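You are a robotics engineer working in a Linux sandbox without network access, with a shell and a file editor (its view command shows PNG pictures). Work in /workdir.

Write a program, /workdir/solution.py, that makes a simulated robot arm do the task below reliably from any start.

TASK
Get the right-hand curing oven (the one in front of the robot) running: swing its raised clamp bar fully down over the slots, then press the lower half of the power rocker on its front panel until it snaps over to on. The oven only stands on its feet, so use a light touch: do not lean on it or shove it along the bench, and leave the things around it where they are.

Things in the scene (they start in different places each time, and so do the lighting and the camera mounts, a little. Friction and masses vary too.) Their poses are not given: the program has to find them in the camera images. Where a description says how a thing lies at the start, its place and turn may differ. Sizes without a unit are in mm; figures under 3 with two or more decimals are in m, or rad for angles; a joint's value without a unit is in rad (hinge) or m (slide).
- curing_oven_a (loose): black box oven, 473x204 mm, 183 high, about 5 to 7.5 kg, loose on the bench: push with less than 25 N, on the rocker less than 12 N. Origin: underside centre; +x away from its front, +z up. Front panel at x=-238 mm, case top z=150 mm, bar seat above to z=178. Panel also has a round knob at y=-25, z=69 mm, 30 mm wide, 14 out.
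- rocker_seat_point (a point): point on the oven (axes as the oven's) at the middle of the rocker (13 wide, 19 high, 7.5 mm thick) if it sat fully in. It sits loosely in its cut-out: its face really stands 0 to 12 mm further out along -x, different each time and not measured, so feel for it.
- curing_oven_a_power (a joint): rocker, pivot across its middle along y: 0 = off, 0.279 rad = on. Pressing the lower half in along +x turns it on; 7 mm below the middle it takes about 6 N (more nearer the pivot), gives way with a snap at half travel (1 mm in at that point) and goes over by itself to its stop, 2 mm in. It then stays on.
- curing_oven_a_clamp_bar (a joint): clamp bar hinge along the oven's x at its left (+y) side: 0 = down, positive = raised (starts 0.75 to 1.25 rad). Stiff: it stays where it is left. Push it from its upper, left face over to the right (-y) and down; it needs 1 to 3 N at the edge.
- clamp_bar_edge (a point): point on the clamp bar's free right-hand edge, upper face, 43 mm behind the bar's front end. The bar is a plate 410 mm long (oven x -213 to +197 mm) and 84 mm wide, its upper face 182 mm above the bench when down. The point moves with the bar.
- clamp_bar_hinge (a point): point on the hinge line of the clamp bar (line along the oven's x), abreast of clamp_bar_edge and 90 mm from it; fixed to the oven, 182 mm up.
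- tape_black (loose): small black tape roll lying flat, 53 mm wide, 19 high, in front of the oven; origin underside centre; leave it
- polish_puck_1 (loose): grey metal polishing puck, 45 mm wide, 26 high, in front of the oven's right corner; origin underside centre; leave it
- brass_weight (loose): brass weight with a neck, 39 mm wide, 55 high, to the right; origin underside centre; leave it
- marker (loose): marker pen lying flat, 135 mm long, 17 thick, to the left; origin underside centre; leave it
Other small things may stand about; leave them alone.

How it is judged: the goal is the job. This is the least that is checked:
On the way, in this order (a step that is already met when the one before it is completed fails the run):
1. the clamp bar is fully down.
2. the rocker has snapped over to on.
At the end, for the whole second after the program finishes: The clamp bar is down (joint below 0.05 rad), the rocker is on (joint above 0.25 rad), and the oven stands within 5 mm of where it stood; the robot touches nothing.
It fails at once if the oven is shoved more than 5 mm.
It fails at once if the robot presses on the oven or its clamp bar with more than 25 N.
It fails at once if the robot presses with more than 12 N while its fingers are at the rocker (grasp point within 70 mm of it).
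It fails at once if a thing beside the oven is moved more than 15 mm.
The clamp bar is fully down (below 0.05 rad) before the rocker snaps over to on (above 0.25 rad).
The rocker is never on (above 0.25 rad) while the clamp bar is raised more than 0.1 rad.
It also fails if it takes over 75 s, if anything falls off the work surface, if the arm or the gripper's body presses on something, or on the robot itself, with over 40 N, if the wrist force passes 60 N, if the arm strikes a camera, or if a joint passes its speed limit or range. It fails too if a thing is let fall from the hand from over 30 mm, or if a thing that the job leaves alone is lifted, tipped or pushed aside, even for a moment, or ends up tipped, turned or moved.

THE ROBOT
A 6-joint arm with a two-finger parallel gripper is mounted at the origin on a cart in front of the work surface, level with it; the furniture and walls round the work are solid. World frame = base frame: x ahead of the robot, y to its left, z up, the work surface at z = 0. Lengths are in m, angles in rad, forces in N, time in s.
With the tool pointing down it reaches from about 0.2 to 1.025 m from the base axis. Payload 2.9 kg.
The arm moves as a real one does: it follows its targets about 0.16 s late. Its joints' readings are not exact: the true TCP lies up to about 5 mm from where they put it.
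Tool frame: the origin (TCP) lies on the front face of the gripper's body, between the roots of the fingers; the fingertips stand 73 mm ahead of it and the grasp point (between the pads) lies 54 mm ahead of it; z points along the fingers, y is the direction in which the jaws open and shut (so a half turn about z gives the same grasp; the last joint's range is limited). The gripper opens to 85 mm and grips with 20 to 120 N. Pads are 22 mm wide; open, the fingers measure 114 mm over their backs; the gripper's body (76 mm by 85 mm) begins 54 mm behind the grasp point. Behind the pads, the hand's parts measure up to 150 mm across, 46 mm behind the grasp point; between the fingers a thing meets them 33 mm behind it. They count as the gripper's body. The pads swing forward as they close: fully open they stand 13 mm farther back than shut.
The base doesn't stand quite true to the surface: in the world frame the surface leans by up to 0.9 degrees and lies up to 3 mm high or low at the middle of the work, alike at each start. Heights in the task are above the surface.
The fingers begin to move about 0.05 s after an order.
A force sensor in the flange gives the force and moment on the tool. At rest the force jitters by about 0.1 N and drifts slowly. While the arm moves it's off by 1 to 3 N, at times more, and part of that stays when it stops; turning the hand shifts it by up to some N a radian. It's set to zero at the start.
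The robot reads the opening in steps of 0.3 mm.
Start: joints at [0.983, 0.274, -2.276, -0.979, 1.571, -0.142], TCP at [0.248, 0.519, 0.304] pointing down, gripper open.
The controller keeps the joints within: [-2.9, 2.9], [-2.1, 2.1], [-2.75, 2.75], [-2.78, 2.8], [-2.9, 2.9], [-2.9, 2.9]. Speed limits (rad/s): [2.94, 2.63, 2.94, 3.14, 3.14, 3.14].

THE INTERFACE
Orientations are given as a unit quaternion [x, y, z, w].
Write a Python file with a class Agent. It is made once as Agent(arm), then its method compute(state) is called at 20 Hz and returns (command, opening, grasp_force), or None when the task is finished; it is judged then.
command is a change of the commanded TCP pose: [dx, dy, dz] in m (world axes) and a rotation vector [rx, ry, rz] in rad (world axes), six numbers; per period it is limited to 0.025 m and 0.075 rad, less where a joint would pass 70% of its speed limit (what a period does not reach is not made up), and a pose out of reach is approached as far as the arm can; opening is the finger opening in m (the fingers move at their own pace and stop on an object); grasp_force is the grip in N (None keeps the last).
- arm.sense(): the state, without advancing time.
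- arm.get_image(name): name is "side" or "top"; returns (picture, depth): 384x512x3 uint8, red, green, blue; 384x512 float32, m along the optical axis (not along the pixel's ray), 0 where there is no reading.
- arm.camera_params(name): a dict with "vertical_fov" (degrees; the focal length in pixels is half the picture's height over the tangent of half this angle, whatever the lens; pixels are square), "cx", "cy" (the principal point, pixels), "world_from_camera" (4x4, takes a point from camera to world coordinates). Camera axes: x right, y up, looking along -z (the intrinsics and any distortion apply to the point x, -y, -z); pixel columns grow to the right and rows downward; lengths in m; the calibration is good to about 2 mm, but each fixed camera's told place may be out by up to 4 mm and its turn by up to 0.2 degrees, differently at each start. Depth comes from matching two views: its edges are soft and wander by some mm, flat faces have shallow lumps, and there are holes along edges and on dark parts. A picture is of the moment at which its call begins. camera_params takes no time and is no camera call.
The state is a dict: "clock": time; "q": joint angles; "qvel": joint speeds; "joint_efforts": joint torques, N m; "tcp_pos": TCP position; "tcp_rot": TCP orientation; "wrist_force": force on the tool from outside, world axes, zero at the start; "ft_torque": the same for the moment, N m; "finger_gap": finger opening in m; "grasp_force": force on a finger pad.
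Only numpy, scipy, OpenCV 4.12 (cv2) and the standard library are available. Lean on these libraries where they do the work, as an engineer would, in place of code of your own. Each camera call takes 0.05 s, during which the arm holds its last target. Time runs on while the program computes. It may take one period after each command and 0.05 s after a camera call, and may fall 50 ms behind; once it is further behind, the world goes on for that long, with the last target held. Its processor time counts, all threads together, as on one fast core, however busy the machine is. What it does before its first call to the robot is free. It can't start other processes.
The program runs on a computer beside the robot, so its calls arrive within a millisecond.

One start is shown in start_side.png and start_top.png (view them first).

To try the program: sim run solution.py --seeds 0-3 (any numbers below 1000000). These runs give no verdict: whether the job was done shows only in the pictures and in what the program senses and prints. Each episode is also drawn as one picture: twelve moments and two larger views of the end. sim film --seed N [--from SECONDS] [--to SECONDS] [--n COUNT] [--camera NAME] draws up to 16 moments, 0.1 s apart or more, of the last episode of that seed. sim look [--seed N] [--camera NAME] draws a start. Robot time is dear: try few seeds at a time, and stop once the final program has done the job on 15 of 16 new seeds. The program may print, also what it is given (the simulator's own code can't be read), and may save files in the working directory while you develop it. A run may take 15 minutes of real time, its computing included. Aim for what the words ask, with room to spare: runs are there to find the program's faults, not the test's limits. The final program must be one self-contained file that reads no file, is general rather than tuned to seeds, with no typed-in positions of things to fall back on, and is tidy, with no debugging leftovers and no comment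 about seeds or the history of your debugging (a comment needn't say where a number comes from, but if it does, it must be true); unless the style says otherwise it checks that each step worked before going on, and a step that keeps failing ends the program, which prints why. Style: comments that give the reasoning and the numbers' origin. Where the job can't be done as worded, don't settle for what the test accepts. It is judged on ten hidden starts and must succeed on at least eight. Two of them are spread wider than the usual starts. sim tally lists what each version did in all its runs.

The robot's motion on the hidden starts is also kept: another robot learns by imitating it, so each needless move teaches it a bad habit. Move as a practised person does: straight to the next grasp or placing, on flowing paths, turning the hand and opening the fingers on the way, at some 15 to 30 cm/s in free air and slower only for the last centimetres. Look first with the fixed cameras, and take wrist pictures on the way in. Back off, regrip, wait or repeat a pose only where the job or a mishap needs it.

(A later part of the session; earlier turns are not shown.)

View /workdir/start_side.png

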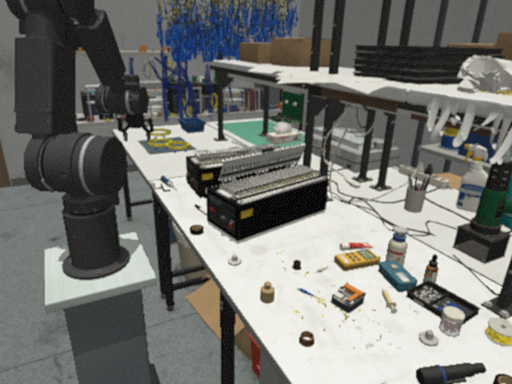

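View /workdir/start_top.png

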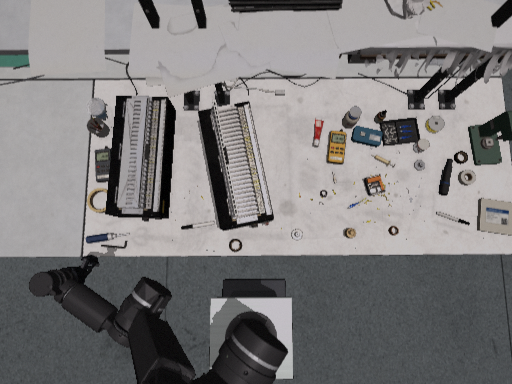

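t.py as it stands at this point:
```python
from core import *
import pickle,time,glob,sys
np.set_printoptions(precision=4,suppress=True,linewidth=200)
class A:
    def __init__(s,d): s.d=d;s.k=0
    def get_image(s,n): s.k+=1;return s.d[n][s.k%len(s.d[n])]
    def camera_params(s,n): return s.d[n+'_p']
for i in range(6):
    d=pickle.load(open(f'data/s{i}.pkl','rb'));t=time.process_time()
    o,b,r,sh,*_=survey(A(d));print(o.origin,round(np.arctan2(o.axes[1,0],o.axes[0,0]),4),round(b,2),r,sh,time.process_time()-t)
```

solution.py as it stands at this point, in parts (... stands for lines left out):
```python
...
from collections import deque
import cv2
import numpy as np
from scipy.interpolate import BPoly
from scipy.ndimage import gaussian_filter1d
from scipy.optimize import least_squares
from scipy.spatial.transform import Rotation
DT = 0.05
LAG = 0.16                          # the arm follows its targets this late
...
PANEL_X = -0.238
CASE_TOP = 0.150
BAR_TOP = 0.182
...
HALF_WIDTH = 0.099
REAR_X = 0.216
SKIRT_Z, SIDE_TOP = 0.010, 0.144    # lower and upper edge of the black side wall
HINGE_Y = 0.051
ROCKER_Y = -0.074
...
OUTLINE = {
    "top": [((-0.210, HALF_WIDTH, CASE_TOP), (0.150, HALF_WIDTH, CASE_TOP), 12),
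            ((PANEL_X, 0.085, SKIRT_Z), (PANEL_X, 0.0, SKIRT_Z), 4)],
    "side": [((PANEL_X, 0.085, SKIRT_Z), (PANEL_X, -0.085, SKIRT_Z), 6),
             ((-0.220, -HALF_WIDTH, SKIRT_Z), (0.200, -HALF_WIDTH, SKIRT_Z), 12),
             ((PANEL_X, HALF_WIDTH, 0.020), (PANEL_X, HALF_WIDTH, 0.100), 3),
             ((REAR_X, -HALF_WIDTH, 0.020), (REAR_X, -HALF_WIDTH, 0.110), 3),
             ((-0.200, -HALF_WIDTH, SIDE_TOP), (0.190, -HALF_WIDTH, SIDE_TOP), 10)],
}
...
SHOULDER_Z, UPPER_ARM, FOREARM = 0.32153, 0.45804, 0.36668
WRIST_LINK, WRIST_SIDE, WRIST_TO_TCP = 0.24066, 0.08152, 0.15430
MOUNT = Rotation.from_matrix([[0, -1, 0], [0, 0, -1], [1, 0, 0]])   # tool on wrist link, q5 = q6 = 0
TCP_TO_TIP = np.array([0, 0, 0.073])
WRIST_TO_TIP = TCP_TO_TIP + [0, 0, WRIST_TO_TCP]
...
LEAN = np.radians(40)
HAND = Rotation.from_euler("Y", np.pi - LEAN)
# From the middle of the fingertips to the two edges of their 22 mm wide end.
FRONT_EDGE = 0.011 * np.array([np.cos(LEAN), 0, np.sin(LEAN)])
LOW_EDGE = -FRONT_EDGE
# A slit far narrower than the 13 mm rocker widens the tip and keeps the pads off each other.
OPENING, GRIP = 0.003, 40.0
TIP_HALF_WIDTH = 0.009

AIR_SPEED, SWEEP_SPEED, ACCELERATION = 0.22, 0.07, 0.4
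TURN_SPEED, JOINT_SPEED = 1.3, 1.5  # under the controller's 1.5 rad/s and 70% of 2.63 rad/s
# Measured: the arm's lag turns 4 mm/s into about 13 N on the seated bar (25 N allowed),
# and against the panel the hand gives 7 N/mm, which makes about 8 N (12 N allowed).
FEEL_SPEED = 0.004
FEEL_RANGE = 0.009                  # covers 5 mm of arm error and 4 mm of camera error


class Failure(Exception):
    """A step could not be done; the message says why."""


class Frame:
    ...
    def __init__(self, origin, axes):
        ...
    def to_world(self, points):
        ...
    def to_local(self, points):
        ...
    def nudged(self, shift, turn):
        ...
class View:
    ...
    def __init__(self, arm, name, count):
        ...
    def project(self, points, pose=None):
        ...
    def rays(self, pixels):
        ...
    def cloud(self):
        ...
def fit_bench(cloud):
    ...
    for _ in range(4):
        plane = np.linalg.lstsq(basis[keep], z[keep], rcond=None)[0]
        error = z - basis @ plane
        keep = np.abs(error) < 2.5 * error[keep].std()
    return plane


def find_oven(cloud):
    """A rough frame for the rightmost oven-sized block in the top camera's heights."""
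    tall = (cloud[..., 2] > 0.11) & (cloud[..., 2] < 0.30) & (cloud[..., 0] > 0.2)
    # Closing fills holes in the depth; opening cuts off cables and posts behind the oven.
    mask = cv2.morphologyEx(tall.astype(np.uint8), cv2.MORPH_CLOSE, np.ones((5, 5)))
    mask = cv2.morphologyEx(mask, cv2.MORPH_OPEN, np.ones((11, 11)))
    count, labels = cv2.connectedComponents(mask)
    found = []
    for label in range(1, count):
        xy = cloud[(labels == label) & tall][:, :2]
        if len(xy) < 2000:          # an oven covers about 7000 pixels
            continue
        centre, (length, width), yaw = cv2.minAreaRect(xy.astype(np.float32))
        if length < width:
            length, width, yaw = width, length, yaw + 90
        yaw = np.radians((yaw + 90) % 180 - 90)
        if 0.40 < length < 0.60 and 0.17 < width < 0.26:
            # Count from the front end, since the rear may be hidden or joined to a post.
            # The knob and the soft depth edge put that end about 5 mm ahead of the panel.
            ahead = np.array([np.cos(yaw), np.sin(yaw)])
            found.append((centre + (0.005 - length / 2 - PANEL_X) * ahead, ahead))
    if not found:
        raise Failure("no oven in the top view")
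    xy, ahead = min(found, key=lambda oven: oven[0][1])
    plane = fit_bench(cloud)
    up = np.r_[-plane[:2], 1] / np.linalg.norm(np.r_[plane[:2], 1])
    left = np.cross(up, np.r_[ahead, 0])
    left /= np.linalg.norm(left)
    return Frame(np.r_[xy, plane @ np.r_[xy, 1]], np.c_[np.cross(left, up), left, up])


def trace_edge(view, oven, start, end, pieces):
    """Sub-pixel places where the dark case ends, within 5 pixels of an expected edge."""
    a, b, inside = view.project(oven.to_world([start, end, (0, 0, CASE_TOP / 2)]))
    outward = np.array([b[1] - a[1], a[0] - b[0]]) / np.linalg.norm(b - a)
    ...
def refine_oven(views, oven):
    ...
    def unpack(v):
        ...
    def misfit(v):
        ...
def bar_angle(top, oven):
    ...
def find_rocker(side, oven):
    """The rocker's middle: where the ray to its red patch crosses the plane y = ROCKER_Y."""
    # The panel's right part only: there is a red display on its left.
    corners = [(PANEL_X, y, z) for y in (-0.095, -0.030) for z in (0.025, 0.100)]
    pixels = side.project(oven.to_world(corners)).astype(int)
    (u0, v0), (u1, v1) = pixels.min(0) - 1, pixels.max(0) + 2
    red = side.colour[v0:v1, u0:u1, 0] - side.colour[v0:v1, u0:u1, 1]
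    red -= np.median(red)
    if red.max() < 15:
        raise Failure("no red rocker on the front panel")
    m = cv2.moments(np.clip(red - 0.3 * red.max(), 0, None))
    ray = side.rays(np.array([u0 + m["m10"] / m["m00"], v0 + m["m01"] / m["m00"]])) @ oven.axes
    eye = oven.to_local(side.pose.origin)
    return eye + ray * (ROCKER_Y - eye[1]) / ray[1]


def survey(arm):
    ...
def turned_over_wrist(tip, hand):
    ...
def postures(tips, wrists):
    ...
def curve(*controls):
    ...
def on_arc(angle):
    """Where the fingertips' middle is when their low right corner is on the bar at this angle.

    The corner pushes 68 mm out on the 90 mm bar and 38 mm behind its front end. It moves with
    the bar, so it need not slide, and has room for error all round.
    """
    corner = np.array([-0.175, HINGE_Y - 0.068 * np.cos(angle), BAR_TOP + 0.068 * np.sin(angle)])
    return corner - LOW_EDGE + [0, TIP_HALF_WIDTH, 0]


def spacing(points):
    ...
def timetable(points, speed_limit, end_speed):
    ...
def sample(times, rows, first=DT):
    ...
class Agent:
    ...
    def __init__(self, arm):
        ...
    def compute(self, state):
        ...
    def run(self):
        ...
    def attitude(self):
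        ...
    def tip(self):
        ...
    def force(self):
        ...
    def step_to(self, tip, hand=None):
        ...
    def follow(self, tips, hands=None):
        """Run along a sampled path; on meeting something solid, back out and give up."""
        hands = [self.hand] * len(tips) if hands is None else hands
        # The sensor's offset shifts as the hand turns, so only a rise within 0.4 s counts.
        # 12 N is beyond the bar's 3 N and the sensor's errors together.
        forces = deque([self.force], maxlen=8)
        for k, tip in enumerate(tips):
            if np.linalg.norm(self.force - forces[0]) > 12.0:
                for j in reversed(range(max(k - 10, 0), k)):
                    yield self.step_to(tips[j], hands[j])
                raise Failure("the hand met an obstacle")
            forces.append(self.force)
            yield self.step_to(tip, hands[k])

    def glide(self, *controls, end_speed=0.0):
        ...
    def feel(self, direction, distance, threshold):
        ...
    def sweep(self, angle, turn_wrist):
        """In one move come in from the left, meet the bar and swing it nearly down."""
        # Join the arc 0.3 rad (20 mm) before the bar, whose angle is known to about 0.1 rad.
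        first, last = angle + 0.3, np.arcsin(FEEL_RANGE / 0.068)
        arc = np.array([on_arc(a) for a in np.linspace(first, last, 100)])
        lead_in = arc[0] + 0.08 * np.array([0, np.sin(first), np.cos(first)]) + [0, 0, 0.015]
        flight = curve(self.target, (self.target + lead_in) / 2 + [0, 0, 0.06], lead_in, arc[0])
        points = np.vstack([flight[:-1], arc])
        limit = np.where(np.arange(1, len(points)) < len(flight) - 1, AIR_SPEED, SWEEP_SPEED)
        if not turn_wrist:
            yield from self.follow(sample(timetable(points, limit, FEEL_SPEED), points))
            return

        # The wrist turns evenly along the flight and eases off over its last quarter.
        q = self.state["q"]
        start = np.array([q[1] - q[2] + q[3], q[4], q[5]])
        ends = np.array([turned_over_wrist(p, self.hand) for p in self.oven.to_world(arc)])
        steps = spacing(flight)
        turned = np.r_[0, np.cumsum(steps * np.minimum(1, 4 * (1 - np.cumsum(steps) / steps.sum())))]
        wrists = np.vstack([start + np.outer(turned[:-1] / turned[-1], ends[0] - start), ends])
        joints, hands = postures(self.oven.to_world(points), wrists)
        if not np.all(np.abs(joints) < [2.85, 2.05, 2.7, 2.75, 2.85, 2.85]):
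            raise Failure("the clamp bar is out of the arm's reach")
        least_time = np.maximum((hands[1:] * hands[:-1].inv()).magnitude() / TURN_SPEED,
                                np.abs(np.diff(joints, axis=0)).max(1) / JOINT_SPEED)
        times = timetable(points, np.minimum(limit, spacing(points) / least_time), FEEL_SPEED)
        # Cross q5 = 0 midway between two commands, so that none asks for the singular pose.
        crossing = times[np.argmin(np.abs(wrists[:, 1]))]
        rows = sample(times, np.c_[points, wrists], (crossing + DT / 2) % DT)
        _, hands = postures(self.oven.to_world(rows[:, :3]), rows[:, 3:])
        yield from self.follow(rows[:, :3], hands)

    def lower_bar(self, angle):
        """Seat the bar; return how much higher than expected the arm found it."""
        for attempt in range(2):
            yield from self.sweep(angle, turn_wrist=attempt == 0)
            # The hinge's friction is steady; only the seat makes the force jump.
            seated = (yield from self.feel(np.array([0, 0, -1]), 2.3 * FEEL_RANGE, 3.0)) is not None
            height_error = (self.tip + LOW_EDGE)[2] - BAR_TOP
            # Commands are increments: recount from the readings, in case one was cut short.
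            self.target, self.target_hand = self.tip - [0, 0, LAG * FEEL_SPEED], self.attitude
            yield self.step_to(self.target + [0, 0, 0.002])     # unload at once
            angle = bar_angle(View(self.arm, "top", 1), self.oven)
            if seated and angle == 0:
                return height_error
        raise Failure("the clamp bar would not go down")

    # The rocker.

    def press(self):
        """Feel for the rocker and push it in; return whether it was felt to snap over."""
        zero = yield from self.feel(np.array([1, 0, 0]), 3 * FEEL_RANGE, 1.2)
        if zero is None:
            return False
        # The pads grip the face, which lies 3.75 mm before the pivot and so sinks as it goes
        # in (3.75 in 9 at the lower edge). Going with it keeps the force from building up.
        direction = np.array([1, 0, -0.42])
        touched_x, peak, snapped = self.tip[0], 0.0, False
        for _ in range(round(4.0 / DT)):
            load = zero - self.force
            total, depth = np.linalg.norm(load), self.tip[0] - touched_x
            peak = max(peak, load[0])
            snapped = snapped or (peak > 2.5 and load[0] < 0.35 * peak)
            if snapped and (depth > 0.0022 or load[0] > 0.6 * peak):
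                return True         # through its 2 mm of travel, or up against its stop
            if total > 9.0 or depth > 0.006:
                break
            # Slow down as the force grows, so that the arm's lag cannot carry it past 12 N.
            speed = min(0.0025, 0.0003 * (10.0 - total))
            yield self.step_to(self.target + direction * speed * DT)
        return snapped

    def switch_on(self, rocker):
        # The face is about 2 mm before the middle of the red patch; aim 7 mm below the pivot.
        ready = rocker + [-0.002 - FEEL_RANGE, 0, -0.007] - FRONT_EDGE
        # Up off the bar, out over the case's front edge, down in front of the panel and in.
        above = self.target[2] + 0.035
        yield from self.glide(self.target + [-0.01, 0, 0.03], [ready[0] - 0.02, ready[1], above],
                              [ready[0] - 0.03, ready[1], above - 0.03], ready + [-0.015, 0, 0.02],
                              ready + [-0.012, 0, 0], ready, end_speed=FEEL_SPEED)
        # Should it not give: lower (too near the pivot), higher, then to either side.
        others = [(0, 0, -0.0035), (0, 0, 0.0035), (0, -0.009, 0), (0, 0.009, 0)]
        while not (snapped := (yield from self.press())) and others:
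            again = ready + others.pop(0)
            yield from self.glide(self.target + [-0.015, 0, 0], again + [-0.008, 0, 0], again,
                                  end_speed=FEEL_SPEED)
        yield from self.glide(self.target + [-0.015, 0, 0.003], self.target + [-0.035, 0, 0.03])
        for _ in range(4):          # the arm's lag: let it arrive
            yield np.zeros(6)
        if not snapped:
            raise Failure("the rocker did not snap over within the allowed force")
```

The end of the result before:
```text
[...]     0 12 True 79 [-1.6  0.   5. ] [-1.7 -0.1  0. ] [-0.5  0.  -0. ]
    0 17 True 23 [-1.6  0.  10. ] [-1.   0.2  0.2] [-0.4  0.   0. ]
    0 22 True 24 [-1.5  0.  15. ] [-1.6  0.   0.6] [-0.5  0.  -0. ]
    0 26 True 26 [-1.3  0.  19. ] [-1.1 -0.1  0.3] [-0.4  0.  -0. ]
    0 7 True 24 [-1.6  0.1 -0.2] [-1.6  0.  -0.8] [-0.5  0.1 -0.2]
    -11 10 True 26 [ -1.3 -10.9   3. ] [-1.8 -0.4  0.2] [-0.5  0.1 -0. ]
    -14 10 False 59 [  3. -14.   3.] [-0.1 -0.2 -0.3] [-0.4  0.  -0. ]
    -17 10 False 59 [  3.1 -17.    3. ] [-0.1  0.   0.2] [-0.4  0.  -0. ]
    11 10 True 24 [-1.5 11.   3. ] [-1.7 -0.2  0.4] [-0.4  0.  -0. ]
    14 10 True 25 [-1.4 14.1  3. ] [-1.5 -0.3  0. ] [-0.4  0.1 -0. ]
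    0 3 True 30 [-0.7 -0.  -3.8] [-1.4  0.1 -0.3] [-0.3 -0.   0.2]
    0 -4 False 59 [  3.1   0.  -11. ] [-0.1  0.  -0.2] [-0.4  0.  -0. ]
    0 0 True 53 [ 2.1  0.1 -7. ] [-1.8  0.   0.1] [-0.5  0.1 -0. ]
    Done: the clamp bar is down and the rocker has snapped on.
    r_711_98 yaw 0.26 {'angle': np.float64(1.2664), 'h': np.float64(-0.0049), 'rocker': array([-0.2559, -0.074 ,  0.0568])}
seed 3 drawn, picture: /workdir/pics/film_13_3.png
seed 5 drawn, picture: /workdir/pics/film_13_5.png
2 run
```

```bash
cd /workdir; python3 - <<'E'
s=open('solution.py').read()
s=s.replace('''        # 12 N is beyond the bar's 3 N and the sensor's errors together.
        forces = deque([self.force], maxlen=8)
        for k, tip in enumerate(tips):
            if np.linalg.norm(self.force - forces[0]) > 12.0:
''','''        # 12 N is beyond the bar's 3 N and the sensor's errors together. The first 0.4 s are
        # left out, because the hand may still be coming off what it pressed.
        forces = deque(maxlen=8)
        for k, tip in enumerate(tips):
            if k >= 8:
                forces.append(self.force)
            if forces and np.linalg.norm(forces[-1] - forces[0]) > 12.0:
''').replace('''obstacle")
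            forces.append(self.force)
''','''obstacle")
''')
s=s.replace('''        # The face is about 2 mm before the middle of the red patch; aim 7 mm below the pivot.
        ready = rocker + [-0.002 - FEEL_RANGE, 0, -0.007] - FRONT_EDGE
''','''        # Measured by touch: the face is about 2 mm before the red patch's middle, and FRONT_EDGE
        # meets its lower end 3.5 mm below that middle. Aim just above the end, where the lever
        # is longest; if low, the fingers' sloping upper side still catches it.
        ready = rocker + [-0.002 - FEEL_RANGE, 0, -0.003] - FRONT_EDGE
''')
open('solution.py','w').write(s)
E
cat solution.py logtail.py > dev.py; sim run dev.py --seeds 1-3
```

```text
seed 1: ran (16.04 s, 0.09 s of it while the program computed)
  peaks (forces smoothed over 0.04 s; joint_speed as a share of its limit): {'wrist_N': 10.04, 'joint_speed': 0.48}
  printed:
    Done: the clamp bar is down and the rocker has snapped on.
    r_717_34 yaw 0.21 {'angle': np.float64(0.9676), 'h': np.float64(-0.0055), 'rocker': array([-0.2504, -0.074 ,  0.0572])}
seed 2: ran (15.36 s, 0.11 s of it while the program computed)
  peaks (forces smoothed over 0.04 s; joint_speed as a share of its limit): {'wrist_N': 11.7, 'joint_speed': 0.48}
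  printed:
    Done: the clamp bar is down and the rocker has snapped on.
    r_704_-59 yaw 0.09 {'angle': np.float64(1.043), 'h': np.float64(-0.0032), 'rocker': array([-0.2531, -0.074 ,  0.0588])}
seed 3: ran (15.05 s, 0.1 s of it while the program computed)
  peaks (forces smoothed over 0.04 s; joint_speed as a share of its limit): {'wrist_N': 12.49, 'joint_speed': 0.47}
  printed:
    Done: the clamp bar is down and the rocker has snapped on.
    r_674_-82 yaw -0.01 {'angle': np.float64(0.8267), 'h': np.float64(-0.0006), 'rocker': array([-0.2501, -0.074 ,  0.0616])}
seed 1 drawn, picture: /workdir/pics/film_16_1.png
seed 2 drawn, picture: /workdir/pics/film_16_2.png
seed 3 drawn, picture: /workdir/pics/film_16_3.png
3 run
```

```bash
cd /workdir; cat > pr.py <<'E'
import pickle,sys,numpy as np
for f in sys.argv[1:]:
    d=pickle.load(open(f'data/r_{f}.pkl','rb'));L=d['log'];r=d['info']['rocker']
    ks=[k for k,l in enumerate(L) if l[0].endswith('press')];k0=ks[0];z=np.median([l[4] for l in L[k0-12:k0-2]],0)
    kf=[k for k,l in enumerate(L) if l[0].endswith('press/feel')]
    print(f,'feel time',len(kf)*.05,'feel F range',np.ptp([L[k][4] for k in kf[:-3]],axis=0).round(1))
    for l in L[k0-2:ks[-1]+10]:
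        print(f'{l[0][-12:]:12s}',((l[2]-L[k0][3])*1e3).round(2),((l[3]-L[k0][3])*1e3).round(2),(l[4]-z).round(1))
    print('contact rel',((L[k0][3]+.011*np.array([.766,0,.643])-r)*1e3).round(1))
E
python3 pr.py 717_34 704_-59 674_-82
```

View /workdir/pics/film_16_3.png

```text
717_34 feel time 1.9000000000000001 feel F range [0.8 1.2 1.1]
n/press/feel [0.47 0.   0.04] [-0.28 -0.01  0.01] [-0.2  0.3  0.4]
n/press/feel [0.67 0.   0.04] [-0.09 -0.01  0.02] [-1.1 -0.1  0.4]
tch_on/press [ 0.78  0.   -0.  ] [0. 0. 0.] [-2.7  0.1  0.4]
tch_on/press [ 0.87  0.   -0.04] [ 0.07  0.03 -0.02] [-3.8 -0.2  0.6]
tch_on/press [ 0.95  0.   -0.08] [ 0.16  0.04 -0.04] [-4.7 -0.6  0.7]
tch_on/press [ 1.04  0.   -0.11] [ 0.31  0.03 -0.07] [-4.2 -0.4 -0.1]
tch_on/press [ 1.13  0.   -0.15] [ 0.48  0.04 -0.11] [-3.9 -0.6 -1. ]
tch_on/press [ 1.22  0.   -0.19] [ 0.63  0.03 -0.14] [-3.9 -0.4 -1.6]
tch_on/press [ 1.31  0.   -0.23] [ 0.77  0.02 -0.18] [-3.3 -0.2 -2.4]
tch_on/press [ 1.4   0.   -0.26] [ 0.89  0.03 -0.21] [-3.1 -0.4 -2.4]
tch_on/press [ 1.48  0.   -0.3 ] [ 1.02  0.03 -0.24] [-3.  -0.4 -3. ]
tch_on/press [ 1.57  0.   -0.34] [ 1.14  0.04 -0.26] [-2.4 -0.6 -3.1]
tch_on/press [ 1.68  0.   -0.38] [ 1.28  0.03 -0.26] [-1.8 -0.  -2.2]
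tch_on/press [ 1.81  0.   -0.44] [ 1.43  0.03 -0.26] [-0.5  0.2 -0.8]
tch_on/press [ 1.93  0.   -0.49] [ 1.6   0.02 -0.25] [-0.1  0.3 -0.1]
tch_on/press [ 2.06  0.   -0.54] [ 1.78 -0.   -0.24] [-0.3 -0.  -0. ]
tch_on/press [ 2.18  0.   -0.59] [ 1.92  0.   -0.25] [-0.1  0.2  0.1]
tch_on/press [ 2.31  0.   -0.65] [ 2.02  0.04 -0.3 ] [0.  0.2 0.1]
tch_on/press [ 2.43  0.   -0.7 ] [ 2.13  0.07 -0.36] [ 0.1 -0.1  0.2]
glide/follow [ 1.94  0.   -0.59] [ 2.23  0.11 -0.44] [ 0.   0.1 -0.1]
glide/follow [ 0.49  0.   -0.22] [ 2.34  0.15 -0.5 ] [-0.4 -0.   0.3]
glide/follow [-1.87  0.    0.61] [ 2.4   0.18 -0.56] [-0.9 -0.2  0.7]
glide/follow [-5.03  0.    2.11] [ 2.39  0.18 -0.56] [-0.8  0.1  0.3]
glide/follow [-8.86  0.    4.46] [ 2.4   0.16 -0.56] [-1.  -0.   0.3]
glide/follow [-13.23   0.     7.8 ] [ 2.11 -0.06 -0.6 ] [ 0.8 -0.3 -0.3]
glide/follow [-18.01   0.    12.17] [ 0.1  -0.26 -0.98] [ 1.   0.3 -0.7]
glide/follow [-22.3    0.    16.66] [-3.83 -0.06 -1.02] [ 1.4 -0.3 -0.8]
glide/follow [-25.72   0.    20.58] [-8.4   0.75  0.59] [ 1.  -0.6 -0.5]
contact rel [-4.1 -0.  -3. ]
704_-59 feel time 1.55 feel F range [0.7 0.8 0.7]
n/press/feel [0.27 0.29 0.22] [-0.21 -0.06 -0.03] [ 0.1  0.  -0.1]
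n/press/feel [0.47 0.29 0.22] [-0.11 -0.    0.01] [-0.5 -0.5 -0.1]
tch_on/press [0.59 0.29 0.16] [0. 0. 0.] [-1.4 -0.9 -0.1]
tch_on/press [0.7  0.29 0.12] [0.09 0.02 0.01] [-2.5 -1.3 -0.4]
tch_on/press [0.79 0.29 0.08] [0.18 0.05 0.01] [-3.6 -1.5 -0.3]
tch_on/press [0.87 0.29 0.05] [ 0.26  0.07 -0.01] [-4.6 -1.8 -0. ]
tch_on/press [0.95 0.29 0.01] [ 0.39  0.08 -0.03] [-4.  -2.2 -0.5]
tch_on/press [ 1.04  0.29 -0.02] [ 0.53  0.08 -0.06] [-3.6 -2.3 -1. ]
tch_on/press [ 1.12  0.29 -0.06] [ 0.67  0.1  -0.09] [-3.2 -2.2 -1.6]
tch_on/press [ 1.21  0.29 -0.1 ] [ 0.8   0.1  -0.12] [-3.  -2.1 -1.9]
tch_on/press [ 1.3   0.29 -0.13] [ 0.93  0.1  -0.15] [-2.8 -2.2 -2.3]
tch_on/press [ 1.39  0.29 -0.17] [ 1.04  0.13 -0.17] [-2.  -2.6 -2.7]
tch_on/press [ 1.47  0.29 -0.21] [ 1.16  0.15 -0.2 ] [-2.  -2.7 -2.9]
tch_on/press [ 1.56  0.29 -0.24] [ 1.28  0.17 -0.21] [-2.3 -2.1 -2.6]
tch_on/press [ 1.69  0.29 -0.3 ] [ 1.38  0.23 -0.23] [-0.6 -0.8 -1.4]
tch_on/press [ 1.81  0.29 -0.35] [ 1.51  0.31 -0.24] [ 0.1 -0.1  0. ]
tch_on/press [ 1.94  0.29 -0.4 ] [ 1.65  0.36 -0.24] [ 0.2 -0.3  0.2]
tch_on/press [ 2.06  0.29 -0.45] [ 1.78  0.37 -0.26] [ 0.1 -0.3  0.1]
tch_on/press [ 2.19  0.29 -0.51] [ 1.91  0.39 -0.29] [ 0.  -0.   0.1]
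tch_on/press [ 2.31  0.29 -0.56] [ 2.03  0.4  -0.34] [ 0.1 -0.  -0. ]
tch_on/press [ 2.44  0.29 -0.61] [ 2.15  0.42 -0.39] [ 0.1 -0.  -0.1]
glide/follow [ 1.94  0.29 -0.51] [ 2.27  0.42 -0.44] [ 0.3 -0.2 -0. ]
glide/follow [ 0.49  0.29 -0.13] [ 2.39  0.45 -0.5 ] [-0.7 -0.1  0.3]
glide/follow [-1.86  0.29  0.7 ] [ 2.45  0.44 -0.54] [-1.1 -0.3  0.6]
glide/follow [-5.02  0.29  2.2 ] [ 2.45  0.45 -0.54] [-1.  -0.3  0.7]
glide/follow [-8.86  0.29  4.55] [ 2.45  0.44 -0.54] [-1.3 -0.1  0.5]
glide/follow [-13.22   0.29   7.89] [ 2.15  0.07 -0.57] [ 0.8 -0.2 -0.3]
glide/follow [-18.01   0.29  12.26] [ 0.23 -0.35 -0.88] [1.2 1.3 0.1]
glide/follow [-22.3    0.29  16.74] [-3.67 -0.09 -0.87] [ 1.   0.9 -1. ]
glide/follow [-25.72   0.29  20.67] [-8.56  1.17  0.95] [ 0.9  0.4 -1.6]
contact rel [-5.3 -0.3 -3.2]
674_-82 feel time 2.2 feel F range [1.2 0.7 0.9]
n/press/feel [ 0.45 -0.08  0.06] [-0.33 -0.01  0.01] [-0.1 -0.2  0.1]
n/press/feel [ 0.65 -0.08  0.06] [-0.13 -0.02  0.01] [-0.2 -0.2 -0.2]
tch_on/press [ 0.77 -0.08  0.01] [0. 0. 0.] [-2.  -0.1  0. ]
tch_on/press [ 0.87 -0.08 -0.04] [ 0.06  0.03 -0.02] [-3.  -0.5  0.2]
tch_on/press [ 0.96 -0.08 -0.07] [ 0.16  0.06 -0.04] [-4.4 -0.9  0.7]
tch_on/press [ 1.04 -0.08 -0.11] [ 0.28  0.06 -0.08] [-4.2 -0.7  0.2]
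tch_on/press [ 1.14 -0.08 -0.15] [ 0.44  0.06 -0.1 ] [-3.7 -0.7 -0.5]
tch_on/press [ 1.23 -0.08 -0.19] [ 0.61  0.05 -0.14] [-3.7 -0.8 -1.3]
tch_on/press [ 1.32 -0.08 -0.23] [ 0.75  0.03 -0.17] [-3.5 -0.8 -1.5]
tch_on/press [ 1.42 -0.08 -0.27] [ 0.88  0.03 -0.2 ] [-3.  -0.6 -2.1]
tch_on/press [ 1.51 -0.08 -0.31] [ 1.01  0.03 -0.23] [-2.8 -0.6 -2.5]
tch_on/press [ 1.61 -0.08 -0.35] [ 1.13  0.03 -0.26] [-2.2 -0.7 -2.6]
tch_on/press [ 1.72 -0.08 -0.39] [ 1.25  0.04 -0.28] [-1.8 -0.5 -2.2]
tch_on/press [ 1.84 -0.08 -0.45] [ 1.41  0.04 -0.29] [-0.7 -0.2 -1.2]
tch_on/press [ 1.97 -0.08 -0.5 ] [ 1.58  0.02 -0.28] [ 0.1 -0.2  0.3]
tch_on/press [ 2.09 -0.08 -0.55] [ 1.75  0.02 -0.28] [ 0.1 -0.3  0.1]
tch_on/press [ 2.22 -0.08 -0.6 ] [ 1.89  0.03 -0.31] [ 0.1 -0.2  0.2]
tch_on/press [ 2.34 -0.08 -0.66] [ 2.02  0.07 -0.34] [-0.1 -0.2  0.1]
tch_on/press [ 2.47 -0.08 -0.71] [ 2.13  0.11 -0.39] [ 0.1 -0.   0.2]
glide/follow [ 1.98 -0.08 -0.6 ] [ 2.23  0.16 -0.44] [ 0.1 -0.2 -0. ]
glide/follow [ 0.53 -0.08 -0.22] [ 2.34  0.2  -0.51] [-0.1 -0.1 -0. ]
glide/follow [-1.83 -0.08  0.6 ] [ 2.31  0.05 -0.64] [ 0.1 -0.5 -0. ]
glide/follow [-4.99 -0.08  2.1 ] [ 2.29  0.01 -0.67] [ 0.1 -0.1  0. ]
glide/follow [-8.82 -0.08  4.45] [ 2.28  0.01 -0.66] [ 0.1 -0.2 -0.1]
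glide/follow [-13.19  -0.08   7.79] [ 1.97 -0.41 -0.7 ] [ 1.1  0.3 -0.1]
glide/follow [-17.97  -0.08  12.16] [-0.02 -0.88 -0.99] [ 2.  -0.1 -0.2]
glide/follow [-22.26  -0.08  16.65] [-3.62 -0.39 -0.7 ] [ 0.8 -0.  -0.5]
glide/follow [-25.68  -0.08  20.58] [-8.18  0.5   1.03] [ 1.2 -0.3 -0.6]
contact rel [-2.8  0.1 -3.1]
```

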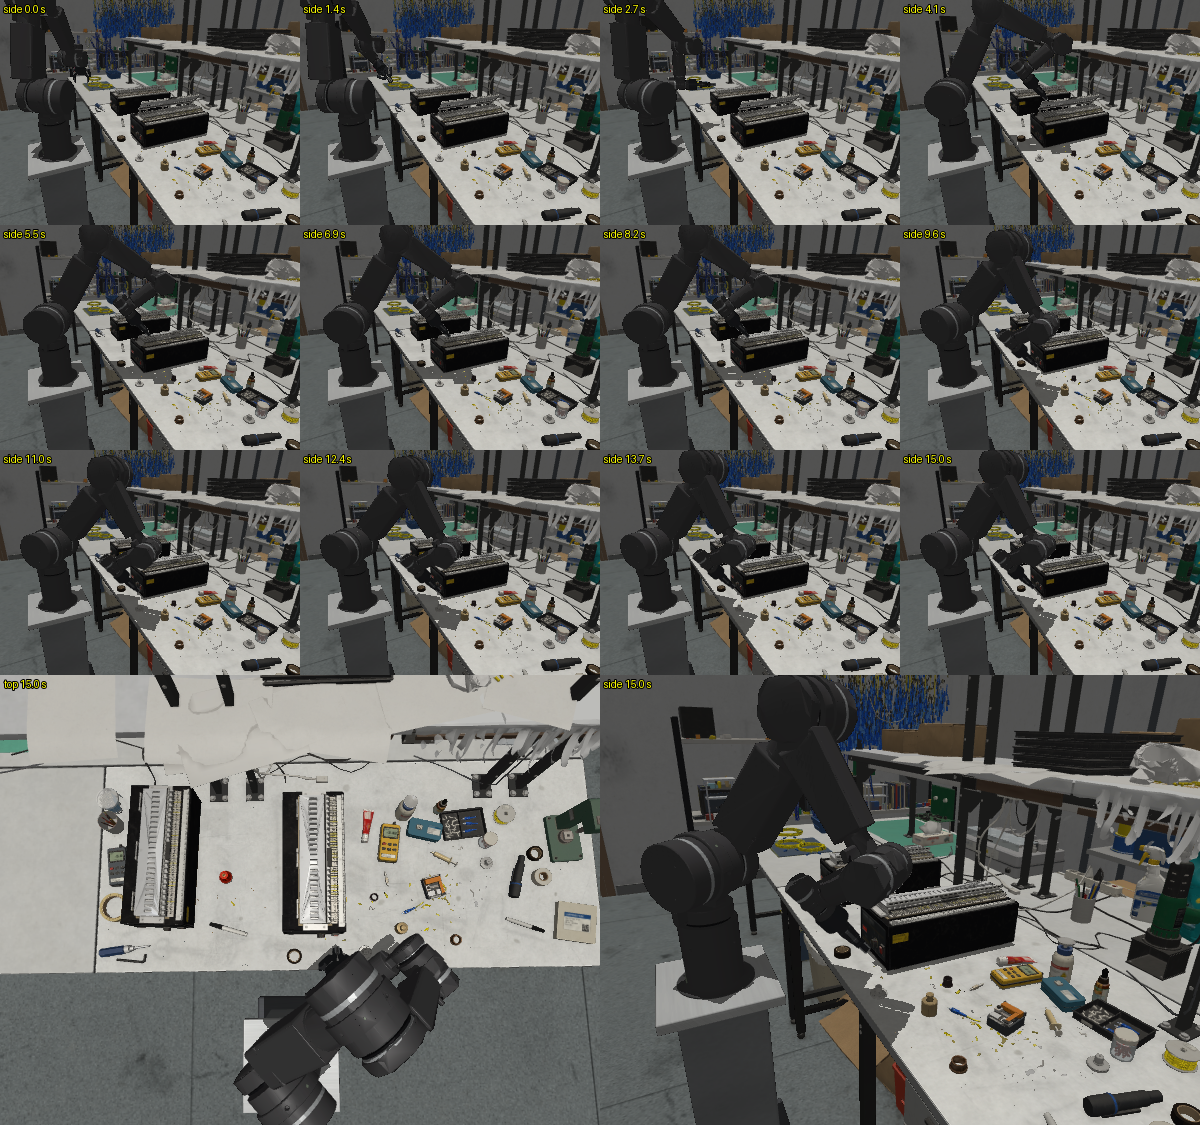

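```bash
cd /workdir; python3 - <<'E'
s=open('solution.py').read()
a=s.index("def find_oven(");b=s.index("    plane = fit_bench(cloud)\n")
s=s[:a]+'''def find_oven(cloud):
    """A rough frame for the right-hand oven: its footprint matched to the top camera's heights."""
    # A plan of the bench, rows along x: +1 where oven-high, -1 where low, 0 where unknown.
    cell, corner, shape = 0.005, np.array([0.0, -0.7]), (260, 300)
    points = cloud[np.isfinite(cloud[..., 2])]
    cells = np.rint((points[:, :2] - corner) / cell).astype(int)
    inside = np.all((cells >= 0) & (cells < shape), axis=1)
    plan = np.zeros(shape, np.float32)
    for low, high, value in ((-0.03, 0.07, -1), (0.11, 0.30, 1)):
        plan[tuple(cells[inside & (points[:, 2] > low) & (points[:, 2] < high)].T)] = value

    # The footprint is high with a 25 mm low border, except at the rear, where posts and cables are.
    half = 60
    x, y = np.mgrid[-half:half + 1, -half:half + 1] * cell
    yaws, scores = np.radians(np.arange(-30, 41, 2)), []
    for yaw in yaws:
        along, across = x * np.cos(yaw) + y * np.sin(yaw), y * np.cos(yaw) - x * np.sin(yaw)
        beyond = np.maximum(PANEL_X - along, np.abs(across) - HALF_WIDTH)
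        footprint = np.float32(np.where(beyond < 0, 1, -1) * (beyond < 0.025) * (along < REAR_X))
        scores.append(cv2.matchTemplate(plan, footprint, cv2.TM_CCORR) / np.abs(footprint).sum())
    scores = np.array(scores)
    # Both ovens match. Take the best match within an oven's width of the rightmost good one.
    good = np.flatnonzero(scores.max((0, 1)) > 0.55)
    if not good.size:
        raise Failure("no oven in the top view")
    scores = scores[..., :good[0] + round(1.5 * HALF_WIDTH / cell)]
    turn, row, col = np.unravel_index(scores.argmax(), scores.shape)
    xy = corner + (np.array([row, col]) + half) * cell

'''+s[b:]
s=s.replace("np.cross(up, np.r_[ahead, 0])","np.cross(up, [np.cos(yaws[turn]), np.sin(yaws[turn]), 0])")
s=s.replace("Take the best match within an oven's width of the rightmost good one.","Take the best match within 150 mm of the rightmost good one.").replace("round(1.5 * HALF_WIDTH / cell)","round(0.15 / cell)")
s=s.replace('''    # The panel's right part only: there is a red display on its left.
    corners = [(PANEL_X, y, z) for y in (-0.095, -0.030) for z in (0.025, 0.100)]
''','''    # Only the space before the panel's lower right: there is a red display on its left.
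    corners = [(x, ROCKER_Y + dy, z) for x in (PANEL_X - 0.028, PANEL_X)
               for dy in (-0.010, 0.010) for z in (0.040, 0.080)]
''')
s=s.replace("FEEL_RANGE = 0.009                  # covers 5 mm of arm error and 4 mm of camera error",
"FEEL_RANGE = 0.010                  # covers 5 mm of arm error and as much of camera error")
s=s.replace('''        first, last = angle + 0.3, np.arcsin(FEEL_RANGE / 0.068)
''','''        # Leave it FEEL_RANGE above the seat.
        first, last = angle + 0.3, np.arcsin((FEEL_RANGE - SEAT_SINK) / PUSH_RADIUS)
''')
s=s.replace("HINGE_Y - 0.068 * np.cos(angle), BAR_TOP + 0.068 * np.sin(angle)])","HINGE_Y - PUSH_RADIUS * np.cos(angle),\n                       BAR_TOP + PUSH_RADIUS * np.sin(angle)])").replace("np.array([-0.175, HINGE","np.array([PUSH_X, HINGE")
s=s.replace('''at this angle.

    The corner pushes 68 mm out on the 90 mm bar and 38 mm behind its front end. It moves with
    the bar, so it need not slide, and has room for error all round.
    """''','''at this angle."""''')
s=s.replace('''TIP_HALF_WIDTH = 0.009
''','''TIP_HALF_WIDTH = 0.009

# The fingertips push 38 mm behind the bar's front end and 22 mm in from its free edge, which
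# leaves room for error all round, and go round the hinge with it, so they need not slide.
PUSH_X, PUSH_RADIUS = -0.175, 0.068
SEAT_SINK = 0.0035                  # measured mean: LOW_EDGE meets the seated bar this much low
''')
s=s.replace("2.3 * FEEL_RANGE, 3.0)","2 * FEEL_RANGE, 3.0)")
a=s.index("    def press(self)")
s=s[:a]+'''    def press(self):
        """Feel for the rocker and push it in; return whether it was felt to snap over.

        A snap is a force that rises, falls away as the rocker runs ahead, and rises again at
        its stop. A finger that merely slips off meets no stop.
        """
        zero = yield from self.feel(np.array([1, 0, 0]), 2.5 * FEEL_RANGE, 1.4)
        if zero is None:
            return False
        # The pads grip the face, which lies 3.75 mm before the pivot and so sinks as it goes
        # in (3.75 in 9 at the lower end). Going with it keeps the force from building up.
        direction = np.array([1, 0, -0.42])
        touched_x, peak, trough = self.tip[0], 0.0, np.inf
        for _ in range(round(4.0 / DT)):
            load = zero - self.force
            push, total = load[0], np.linalg.norm(load)
            peak = max(peak, push)
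            if peak > 2.5 and push < 0.35 * peak:   # it takes 4.4 N at the very least
                trough = min(trough, push)
            if push > trough + 1.2:
                return True
            # The lower end travels 2.7 mm in all.
            if total > 8.5 or self.tip[0] - touched_x > 0.006:
                break
            # Slow down as the force grows, so that the arm's lag cannot carry it past 12 N.
            speed = min(0.0025, 0.0003 * (10.0 - total))
            yield self.step_to(self.target + direction * speed * DT)
        return False

    def switch_on(self, rocker):
        """Go from the bar to the rocker, press it on, and withdraw."""
        # Measured by touch: the face is about 2.5 mm before the red patch's middle, and FRONT_EDGE
        # meets its lower end 3.5 mm below that middle. Aim just above the end, where the lever
        # is longest; if low, the fingers' sloping upper side still catches it.
        ready = rocker + [-0.0025 - FEEL_RANGE, 0, -0.003] - FRONT_EDGE
        # Up off the bar, out over the case's front edge, down before the panel, and in. Each
        # approach ends moving along +x: a joint that reverses sticks for a moment, then lurches.
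        above = self.target[2] + 0.035
        yield from self.glide(self.target + [-0.01, 0, 0.03], [ready[0] - 0.02, ready[1], above],
                              [ready[0] - 0.03, ready[1], above - 0.03], ready + [-0.015, 0, 0.02],
                              ready + [-0.012, 0, 0], ready, end_speed=FEEL_SPEED)
        snapped = yield from self.press()
        # Should it not give, try lower (too near the pivot), higher, and to either side.
        for offset in ((0, 0, -0.0035), (0, 0, 0.0035), (0, 0.009, 0), (0, -0.009, 0)):
            if snapped:
                break
            again = ready + offset
            yield from self.glide(self.target + [-0.02, 0, 0], again + [-0.025, 0, 0],
                                  again + [-0.015, 0, 0], again, end_speed=FEEL_SPEED)
            snapped = yield from self.press()
        yield from self.glide(self.target + [-0.015, 0, 0.003], self.target + [-0.035, 0, 0.03])
        if not snapped:
            raise Failure("the rocker was not felt to snap over within the allowed force")
'''
open('solution.py','w').write(s)
E
cat > t.py <<'E'
from solution import *
import solution as S
import pickle,time,glob,sys
np.set_printoptions(precision=4,suppress=True,linewidth=200)
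class A:
    def __init__(s,shots,p): s.shots=list(shots);s.p=p
    def get_image(s,n): m,r=s.shots.pop(0);assert m==n;return r
    def camera_params(s,n): return s.p[n]
def count(top,oven):
    x, y, z = oven.to_local(top.cloud().reshape(-1, 3)).T
    reach, rise = HINGE_Y - y, z - BAR_TOP
    box=(x > -0.02) & (x < 0.17) & (reach > -0.02)& (np.hypot(reach, rise) < 0.1)
    return (box&(rise > 0.025)).sum(),(box&(np.abs(rise)<.02)).sum()
sets=[]
for i in range(6):
    d=pickle.load(open(f'data/s{i}.pkl','rb'));sets.append((i,[('top',x) for x in d['top'][:2]]+[('side',x) for x in d['side']],{n:d[n+'_p'] for n in('top','side')},None))
for f in sorted(glob.glob('data/r_*_*.pkl')):
    d=pickle.load(open(f,'rb'));sets.append((f[7:-4],d['shots'],d['p'],d))
for n,shots,p,d in sets:
    t=time.process_time();a=A(shots,p);o,b,r=survey(a);t=time.process_time()-t
    top=View(A(shots,p),'top',2);c=find_oven(top.cloud());yaw=lambda o:np.arctan2(o.axes[1,0],o.axes[0,0])
    print(n,o.origin,round(yaw(o),3),'coarse',(o.to_local(c.origin)*1e3).round(1),round(yaw(c)-yaw(o),3),round(b,2),r,round(t,2),count(top,o),count(View(a,'top',1),o) if d else '',end=' ')
    if d:
        F=np.array([l[4] for l in d['log'] if l[0].endswith('press/feel')])
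        G=np.array([l[4] for l in d['log'] if l[0].endswith('bar/feel')])
        if len(F): print('fx',max((np.median(F[max(0,k-11):k+1,0])-F[k,0]) for k in range(6,len(F)-2)).round(2),end=' ')
        print('fz',max((G[k,2]-np.median(G[max(0,k-11):k+1,2])) for k in range(0,len(G)-2)).round(2),end='')
    print()
E
OMP_NUM_THREADS=1 python3 t.py
```

```text
0 [ 0.6887  0.0395 -0.003 ] 0.244 coarse [-10.8  -7.2   2.6] 0.001 1.2 [-0.2558 -0.074   0.0621] 0.15 (np.int64(378), np.int64(892))  
1 [0.717  0.0341 0.0001] 0.211 coarse [-12.7  -1.5   3.9] -0.002 0.97 [-0.2505 -0.074   0.0627] 0.14 (np.int64(621), np.int64(730))  
2 [ 0.7041 -0.0591 -0.001 ] 0.086 coarse [-4.6 -5.5 -2.2] 0.018 1.04 [-0.2532 -0.074   0.0621] 0.14 (np.int64(464), np.int64(705))  
3 [ 0.6746 -0.0822 -0.0039] -0.009 coarse [-4.6 -2.8 -0. ] -0.026 0.83 [-0.2502 -0.074   0.0623] 0.14 (np.int64(569), np.int64(551))  
4 [ 0.6971  0.0192 -0.0008] 0.084 coarse [-7.   1.4 -4.7] -0.014 1.26 [-0.2481 -0.074   0.063 ] 0.14 (np.int64(285), np.int64(1052))  
5 [ 0.7109  0.0977 -0.0009] 0.263 coarse [-6.4 -1.1 -2.7] 0.016 1.27 [-0.2559 -0.074   0.0616] 0.14 (np.int64(332), np.int64(935))  
674_-82 [ 0.6746 -0.0822 -0.0038] -0.009 coarse [-4.6 -2.8 -0.2] -0.026 0.83 [-0.2502 -0.074   0.0623] 0.13 (np.int64(564), np.int64(556)) (np.int64(0), np.int64(1298)) fx 0.42 fz 0.53
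697_19 [ 0.6973  0.0192 -0.0008] 0.084 coarse [-7.1  1.4 -4.7] -0.014 1.26 [-0.2482 -0.074   0.063 ] 0.13 (np.int64(284), np.int64(1048)) (np.int64(0), np.int64(1348)) fz 0.44
704_-59 [ 0.7041 -0.0591 -0.001 ] 0.086 coarse [-4.6 -5.5 -2.3] 0.018 1.04 [-0.2531 -0.074   0.062 ] 0.13 (np.int64(463), np.int64(702)) (np.int64(0), np.int64(1221)) fx 0.31 fz 0.31
711_98 [ 0.711   0.0978 -0.001 ] 0.263 coarse [-6.5 -1.1 -2.5] 0.016 1.27 [-0.2559 -0.074   0.0617] 0.13 (np.int64(332), np.int64(933)) (np.int64(0), np.int64(1252)) fz 0.47
717_34 [0.7171 0.0343 0.0002] 0.211 coarse [-12.8  -1.7   3.8] -0.001 0.97 [-0.2503 -0.074   0.0627] 0.13 (np.int64(619), np.int64(732)) (np.int64(0), np.int64(1398)) fx 0.29 fz 0.38
```

```bash
cd /workdir; python3 - <<'E'
s=open('solution.py').read()
s=s.replace('''    # The footprint is high with a 25 mm low border, except at the rear, where posts and cables are.
''','''    # The footprint is high with a low border 25 mm wide, except at the rear, among posts and
    # cables. The knob and the soft depth edge make it look about 7 mm longer at the front.
''').replace("np.maximum(PANEL_X - along,","np.maximum(PANEL_X - 0.007 - along,")
open('solution.py','w').write(s)
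open('sdbg.py','w').write(s.replace("    good = np","    m=scores.max((0,1));print('   scores',m.max().round(2),' '.join('%.2f'%v for v in m[20:170:6]))\n    good = np"))
E
sed 's/from solution/from sdbg/' t.py > t3.py; OMP_NUM_THREADS=1 python3 t3.py | cut -c1-150 | awk 'NR%3!=2' | head -12
cat > misstail.py <<'E'
Logged=Agent
class Agent(Logged):
    def switch_on(s,r):
        off=[0,0,.0065] if s.oven.origin[1]<0 else [0,-.019,0]
        yield from super().switch_on(r+off)
    def press(s):
        k=len(s.log);ok=yield from super().press();s.ks=getattr(s,'ks',[])+[k];print('press',ok,s.state['clock'],(s.tip*1e3).round(1));return ok
    def save(s):
        super().save();F=np.array([l[4] for l in s.log])
        for k,n in zip(s.ks,s.ks[1:]+[len(F)]): print('peak',np.linalg.norm(F[k:n]-np.median(F[k+4:k+16],0),axis=1).max().round(1))
E
cat solution.py logtail.py > dev.py; cat dev.py misstail.py > miss.py; sim run miss.py --seeds 3,4
```

```text
   scores 0.84 -0.22 -0.22 -0.23 -0.21 -0.17 -0.10 -0.03 0.07 0.21 0.40 0.61 0.84 0.63 0.41 0.27 0.19 0.11 0.04 -0.05 -0.01 0.08 0.16 0.37 0.59 0.81
0 [ 0.6887  0.0395 -0.0031] 0.244 coarse [-4.7 -3.5  2.7] 0.001 1.21 [-0.2558 -0.074   0.0621] 0.14 (np.int64(379), np.int64(890))  
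   scores 0.84 -0.23 -0.23 -0.23 -0.23 -0.22 -0.16 -0.08 0.06 0.19 0.39 0.60 0.83 0.64 0.41 0.29 0.22 0.14 0.07 -0.02 -0.01 0.08 0.17 0.35 0.57 0.80
1 [0.7171 0.0342 0.0001] 0.211 coarse [-6.8  2.3  3.9] -0.002 0.97 [-0.2505 -0.074   0.0628] 0.14 (np.int64(621), np.int64(730))  
   scores 0.84 -0.22 -0.21 -0.16 -0.09 0.04 0.22 0.46 0.67 0.82 0.57 0.34 0.17 0.10 0.02 -0.06 -0.12 -0.17 -0.16 -0.10 -0.01 0.08 0.16 0.36 0.58 0.81
2 [ 0.7041 -0.0591 -0.0011] 0.086 coarse [ 0.4 -5.9 -2.2] 0.018 1.04 [-0.2532 -0.074   0.0621] 0.15 (np.int64(463), np.int64(705))  
   scores 0.84 -0.20 -0.15 -0.08 -0.02 0.15 0.38 0.60 0.82 0.63 0.41 0.18 0.04 -0.04 -0.10 -0.15 -0.18 -0.21 -0.15 -0.08 0.00 0.10 0.18 0.40 0.61 0.79
3 [ 0.6746 -0.0822 -0.004 ] -0.009 coarse [ 0.4 -2.8  0. ] -0.026 0.83 [-0.2502 -0.074   0.0623] 0.14 (np.int64(569), np.int64(551))  
   scores 0.85 -0.23 -0.23 -0.23 -0.23 -0.21 -0.15 -0.08 0.05 0.24 0.47 0.70 0.80 0.56 0.32 0.20 0.12 0.05 -0.02 -0.09 0.01 0.10 0.18 0.38 0.59 0.80
4 [ 0.6972  0.0192 -0.0007] 0.083 coarse [ 2.9  0.6 -4.7] -0.014 1.26 [-0.248  -0.074   0.0629] 0.14 (np.int64(284), np.int64(1048))  
   scores 0.83 -0.23 -0.23 -0.23 -0.22 -0.23 -0.23 -0.21 -0.14 -0.06 0.08 0.21 0.38 0.59 0.82 0.65 0.45 0.31 0.23 0.15 0.08 0.13 0.23 0.38 0.60 0.79
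5 [ 0.7109  0.0977 -0.0009] 0.263 coarse [-1.6 -2.4 -2.6] 0.016 1.27 [-0.2559 -0.074   0.0617] 0.12 (np.int64(332), np.int64(935))  
seed 3: ran (17.88 s, 0.13 s of it while the program computed)
  peaks (forces smoothed over 0.04 s; joint_speed as a share of its limit): {'wrist_N': 11.61, 'joint_speed': 0.47}
  printed:
    press False 11.7333 [-261.4  -73.8   58. ]
    press True 15.6833 [-259.9  -73.9   54.3]
    Done: the clamp bar is down and the rocker has snapped on.
    peak 8.8
    peak 6.6
    r_675_-82 yaw -0.01 {'angle': np.float64(0.8278), 'h': np.float64(-0.0006), 'rocker': array([-0.2502, -0.074 ,  0.0682])}
seed 4: ran (38.63 s, 0.12 s of it while the program computed)
  peaks (forces smoothed over 0.04 s; joint_speed as a share of its limit): {'wrist_N': 11.83, 'joint_speed': 0.48}
  printed:
    press False 16.625 [-244.9  -92.9   47.7]
    press False 23.725 [-244.9  -92.9   44.2]
    press False 30.825 [-244.8  -92.9   51.2]
    press True 36.425 [-251.3  -83.9   47.4]
    Done: the clamp bar is down and the rocker has snapped on.
    peak 10.4
    peak 11.0
    peak 10.6
    peak 4.7
    r_697_19 yaw 0.08 {'angle': np.float64(1.2591), 'h': np.float64(-0.0049), 'rocker': array([-0.248, -0.093,  0.058])}
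seed 3 drawn, picture: /workdir/pics/film_18_3.png
seed 4 drawn, picture: /workdir/pics/film_18_4.png
2 run
```

```bash
cd /workdir; python3 - <<'E'
s=open('solution.py').read()
s=s.replace("for _ in range(round(4.0 / DT)):","for k in range(round(4.0 / DT)):")
s=s.replace('''            # Slow down as the force grows, so that the arm's lag cannot carry it past 12 N.
            speed = min(0.0025, 0.0003 * (10.0 - total))
''','''            # The arm is still creeping on by its lag, so add nothing to that at first, and
            # slow down as the force grows: even against the panel it then stays below 12 N.
            speed = 0.0 if k * DT < LAG else min(0.0025, 0.0003 * (10.0 - total))
''')
open('solution.py','w').write(s)
E
sed -i 's/else \[0,-.019,0\]/else [0,-.019,0]/; s/;return ok$/;return ok or len(s.ks)>=2/' misstail.py
cat solution.py logtail.py > dev.py; cat dev.py misstail.py > miss.py; sim run miss.py --seeds 4; python3 - <<'E'
import pickle,numpy as np
L=pickle.load(open('/workdir/data/r_697_19.pkl','rb'))['log']
k0=[k for k,l in enumerate(L) if l[0].endswith('press')][0];z=np.median([l[4] for l in L[k0-12:k0-2]],0)
for l in L[k0-2:k0+22]: print(l[0][-12:],(l[2]*1e3).round(2),(l[3]*1e3).round(2),(l[4]-z).round(1))
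E
```

```text
seed 4: ran (27.07 s, 0.12 s of it while the program computed)
  peaks (forces smoothed over 0.04 s; joint_speed as a share of its limit): {'wrist_N': 11.83, 'joint_speed': 0.48}
  printed:
    press False 17.175 [-244.8  -93.    47.8]
    press False 24.875 [-244.8  -93.    44.3]
    Done: the clamp bar is down and the rocker has snapped on.
    peak 9.9
    peak 10.1
    r_697_19 yaw 0.08 {'angle': np.float64(1.2591), 'h': np.float64(-0.0049), 'rocker': array([-0.248, -0.093,  0.058])}
seed 4 drawn, picture: /workdir/pics/film_19_4.png
1 run
s/press/feel [-244.53  -93.     47.89] [-245.35  -93.     47.83] [-0.3 -0.1 -0.3]
s/press/feel [-244.33  -93.     47.89] [-245.15  -93.     47.83] [-0.3 -0.1 -0.2]
/press/press [-244.33  -93.     47.89] [-245.01  -92.99   47.82] [-2.2 -0.3  0.1]
/press/press [-244.33  -93.     47.89] [-244.97  -92.96   47.8 ] [-3.6 -0.7  0.9]
/press/press [-244.33  -93.     47.89] [-244.92  -92.94   47.78] [-5.1 -1.2  1.7]
/press/press [-244.33  -93.     47.89] [-244.88  -92.95   47.76] [-6.1 -1.5  2.3]
/press/press [-244.28  -93.     47.87] [-244.88  -92.94   47.76] [-6.3 -1.5  2.6]
/press/press [-244.24  -93.     47.85] [-244.89  -92.93   47.76] [-6.5 -1.5  2.6]
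/press/press [-244.19  -93.     47.83] [-244.89  -92.93   47.76] [-6.3 -1.4  2.3]
/press/press [-244.14  -93.     47.81] [-244.88  -92.95   47.77] [-6.5 -1.   2.4]
/press/press [-244.1   -93.     47.79] [-244.88  -92.95   47.78] [-6.8 -0.9  2.1]
/press/press [-244.05  -93.     47.77] [-244.87  -92.96   47.79] [-6.9 -0.7  1.7]
/press/press [-244.01  -93.     47.76] [-244.86  -92.97   47.8 ] [-7.2 -0.2  1.5]
/press/press [-243.97  -93.     47.74] [-244.86  -92.98   47.81] [-7.4 -0.1  1.1]
/press/press [-243.94  -93.     47.73] [-244.85  -92.99   47.82] [-7.8  0.3  0.8]
/press/press [-243.91  -93.     47.71] [-244.85  -93.01   47.83] [-7.9  0.4  0.7]
/press/press [-243.88  -93.     47.7 ] [-244.85  -93.01   47.83] [-8.   0.8  0.2]
glide/follow [-244.46  -93.     47.7 ] [-244.83  -92.98   47.84] [-8.9  0.1  0.2]
glide/follow [-245.88  -93.     47.69] [-244.82  -92.97   47.82] [-9.5 -0.8  0.9]
glide/follow [-248.38  -93.     47.64] [-244.81  -92.95   47.81] [-9.8 -1.2  1.5]
glide/follow [-251.88  -93.     47.54] [-244.81  -92.95   47.81] [-9.4 -1.1  1.5]
glide/follow [-256.37  -93.     47.35] [-244.81  -92.94   47.81] [-9.7 -0.8  1.4]
glide/follow [-261.86  -93.     47.04] [-245.05  -93.05   47.76] [-1.1  0.9  1.3]
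glide/follow [-268.34  -93.     46.57] [-246.79  -93.28   47.19] [ 1.5 -0.5  0.1]
```

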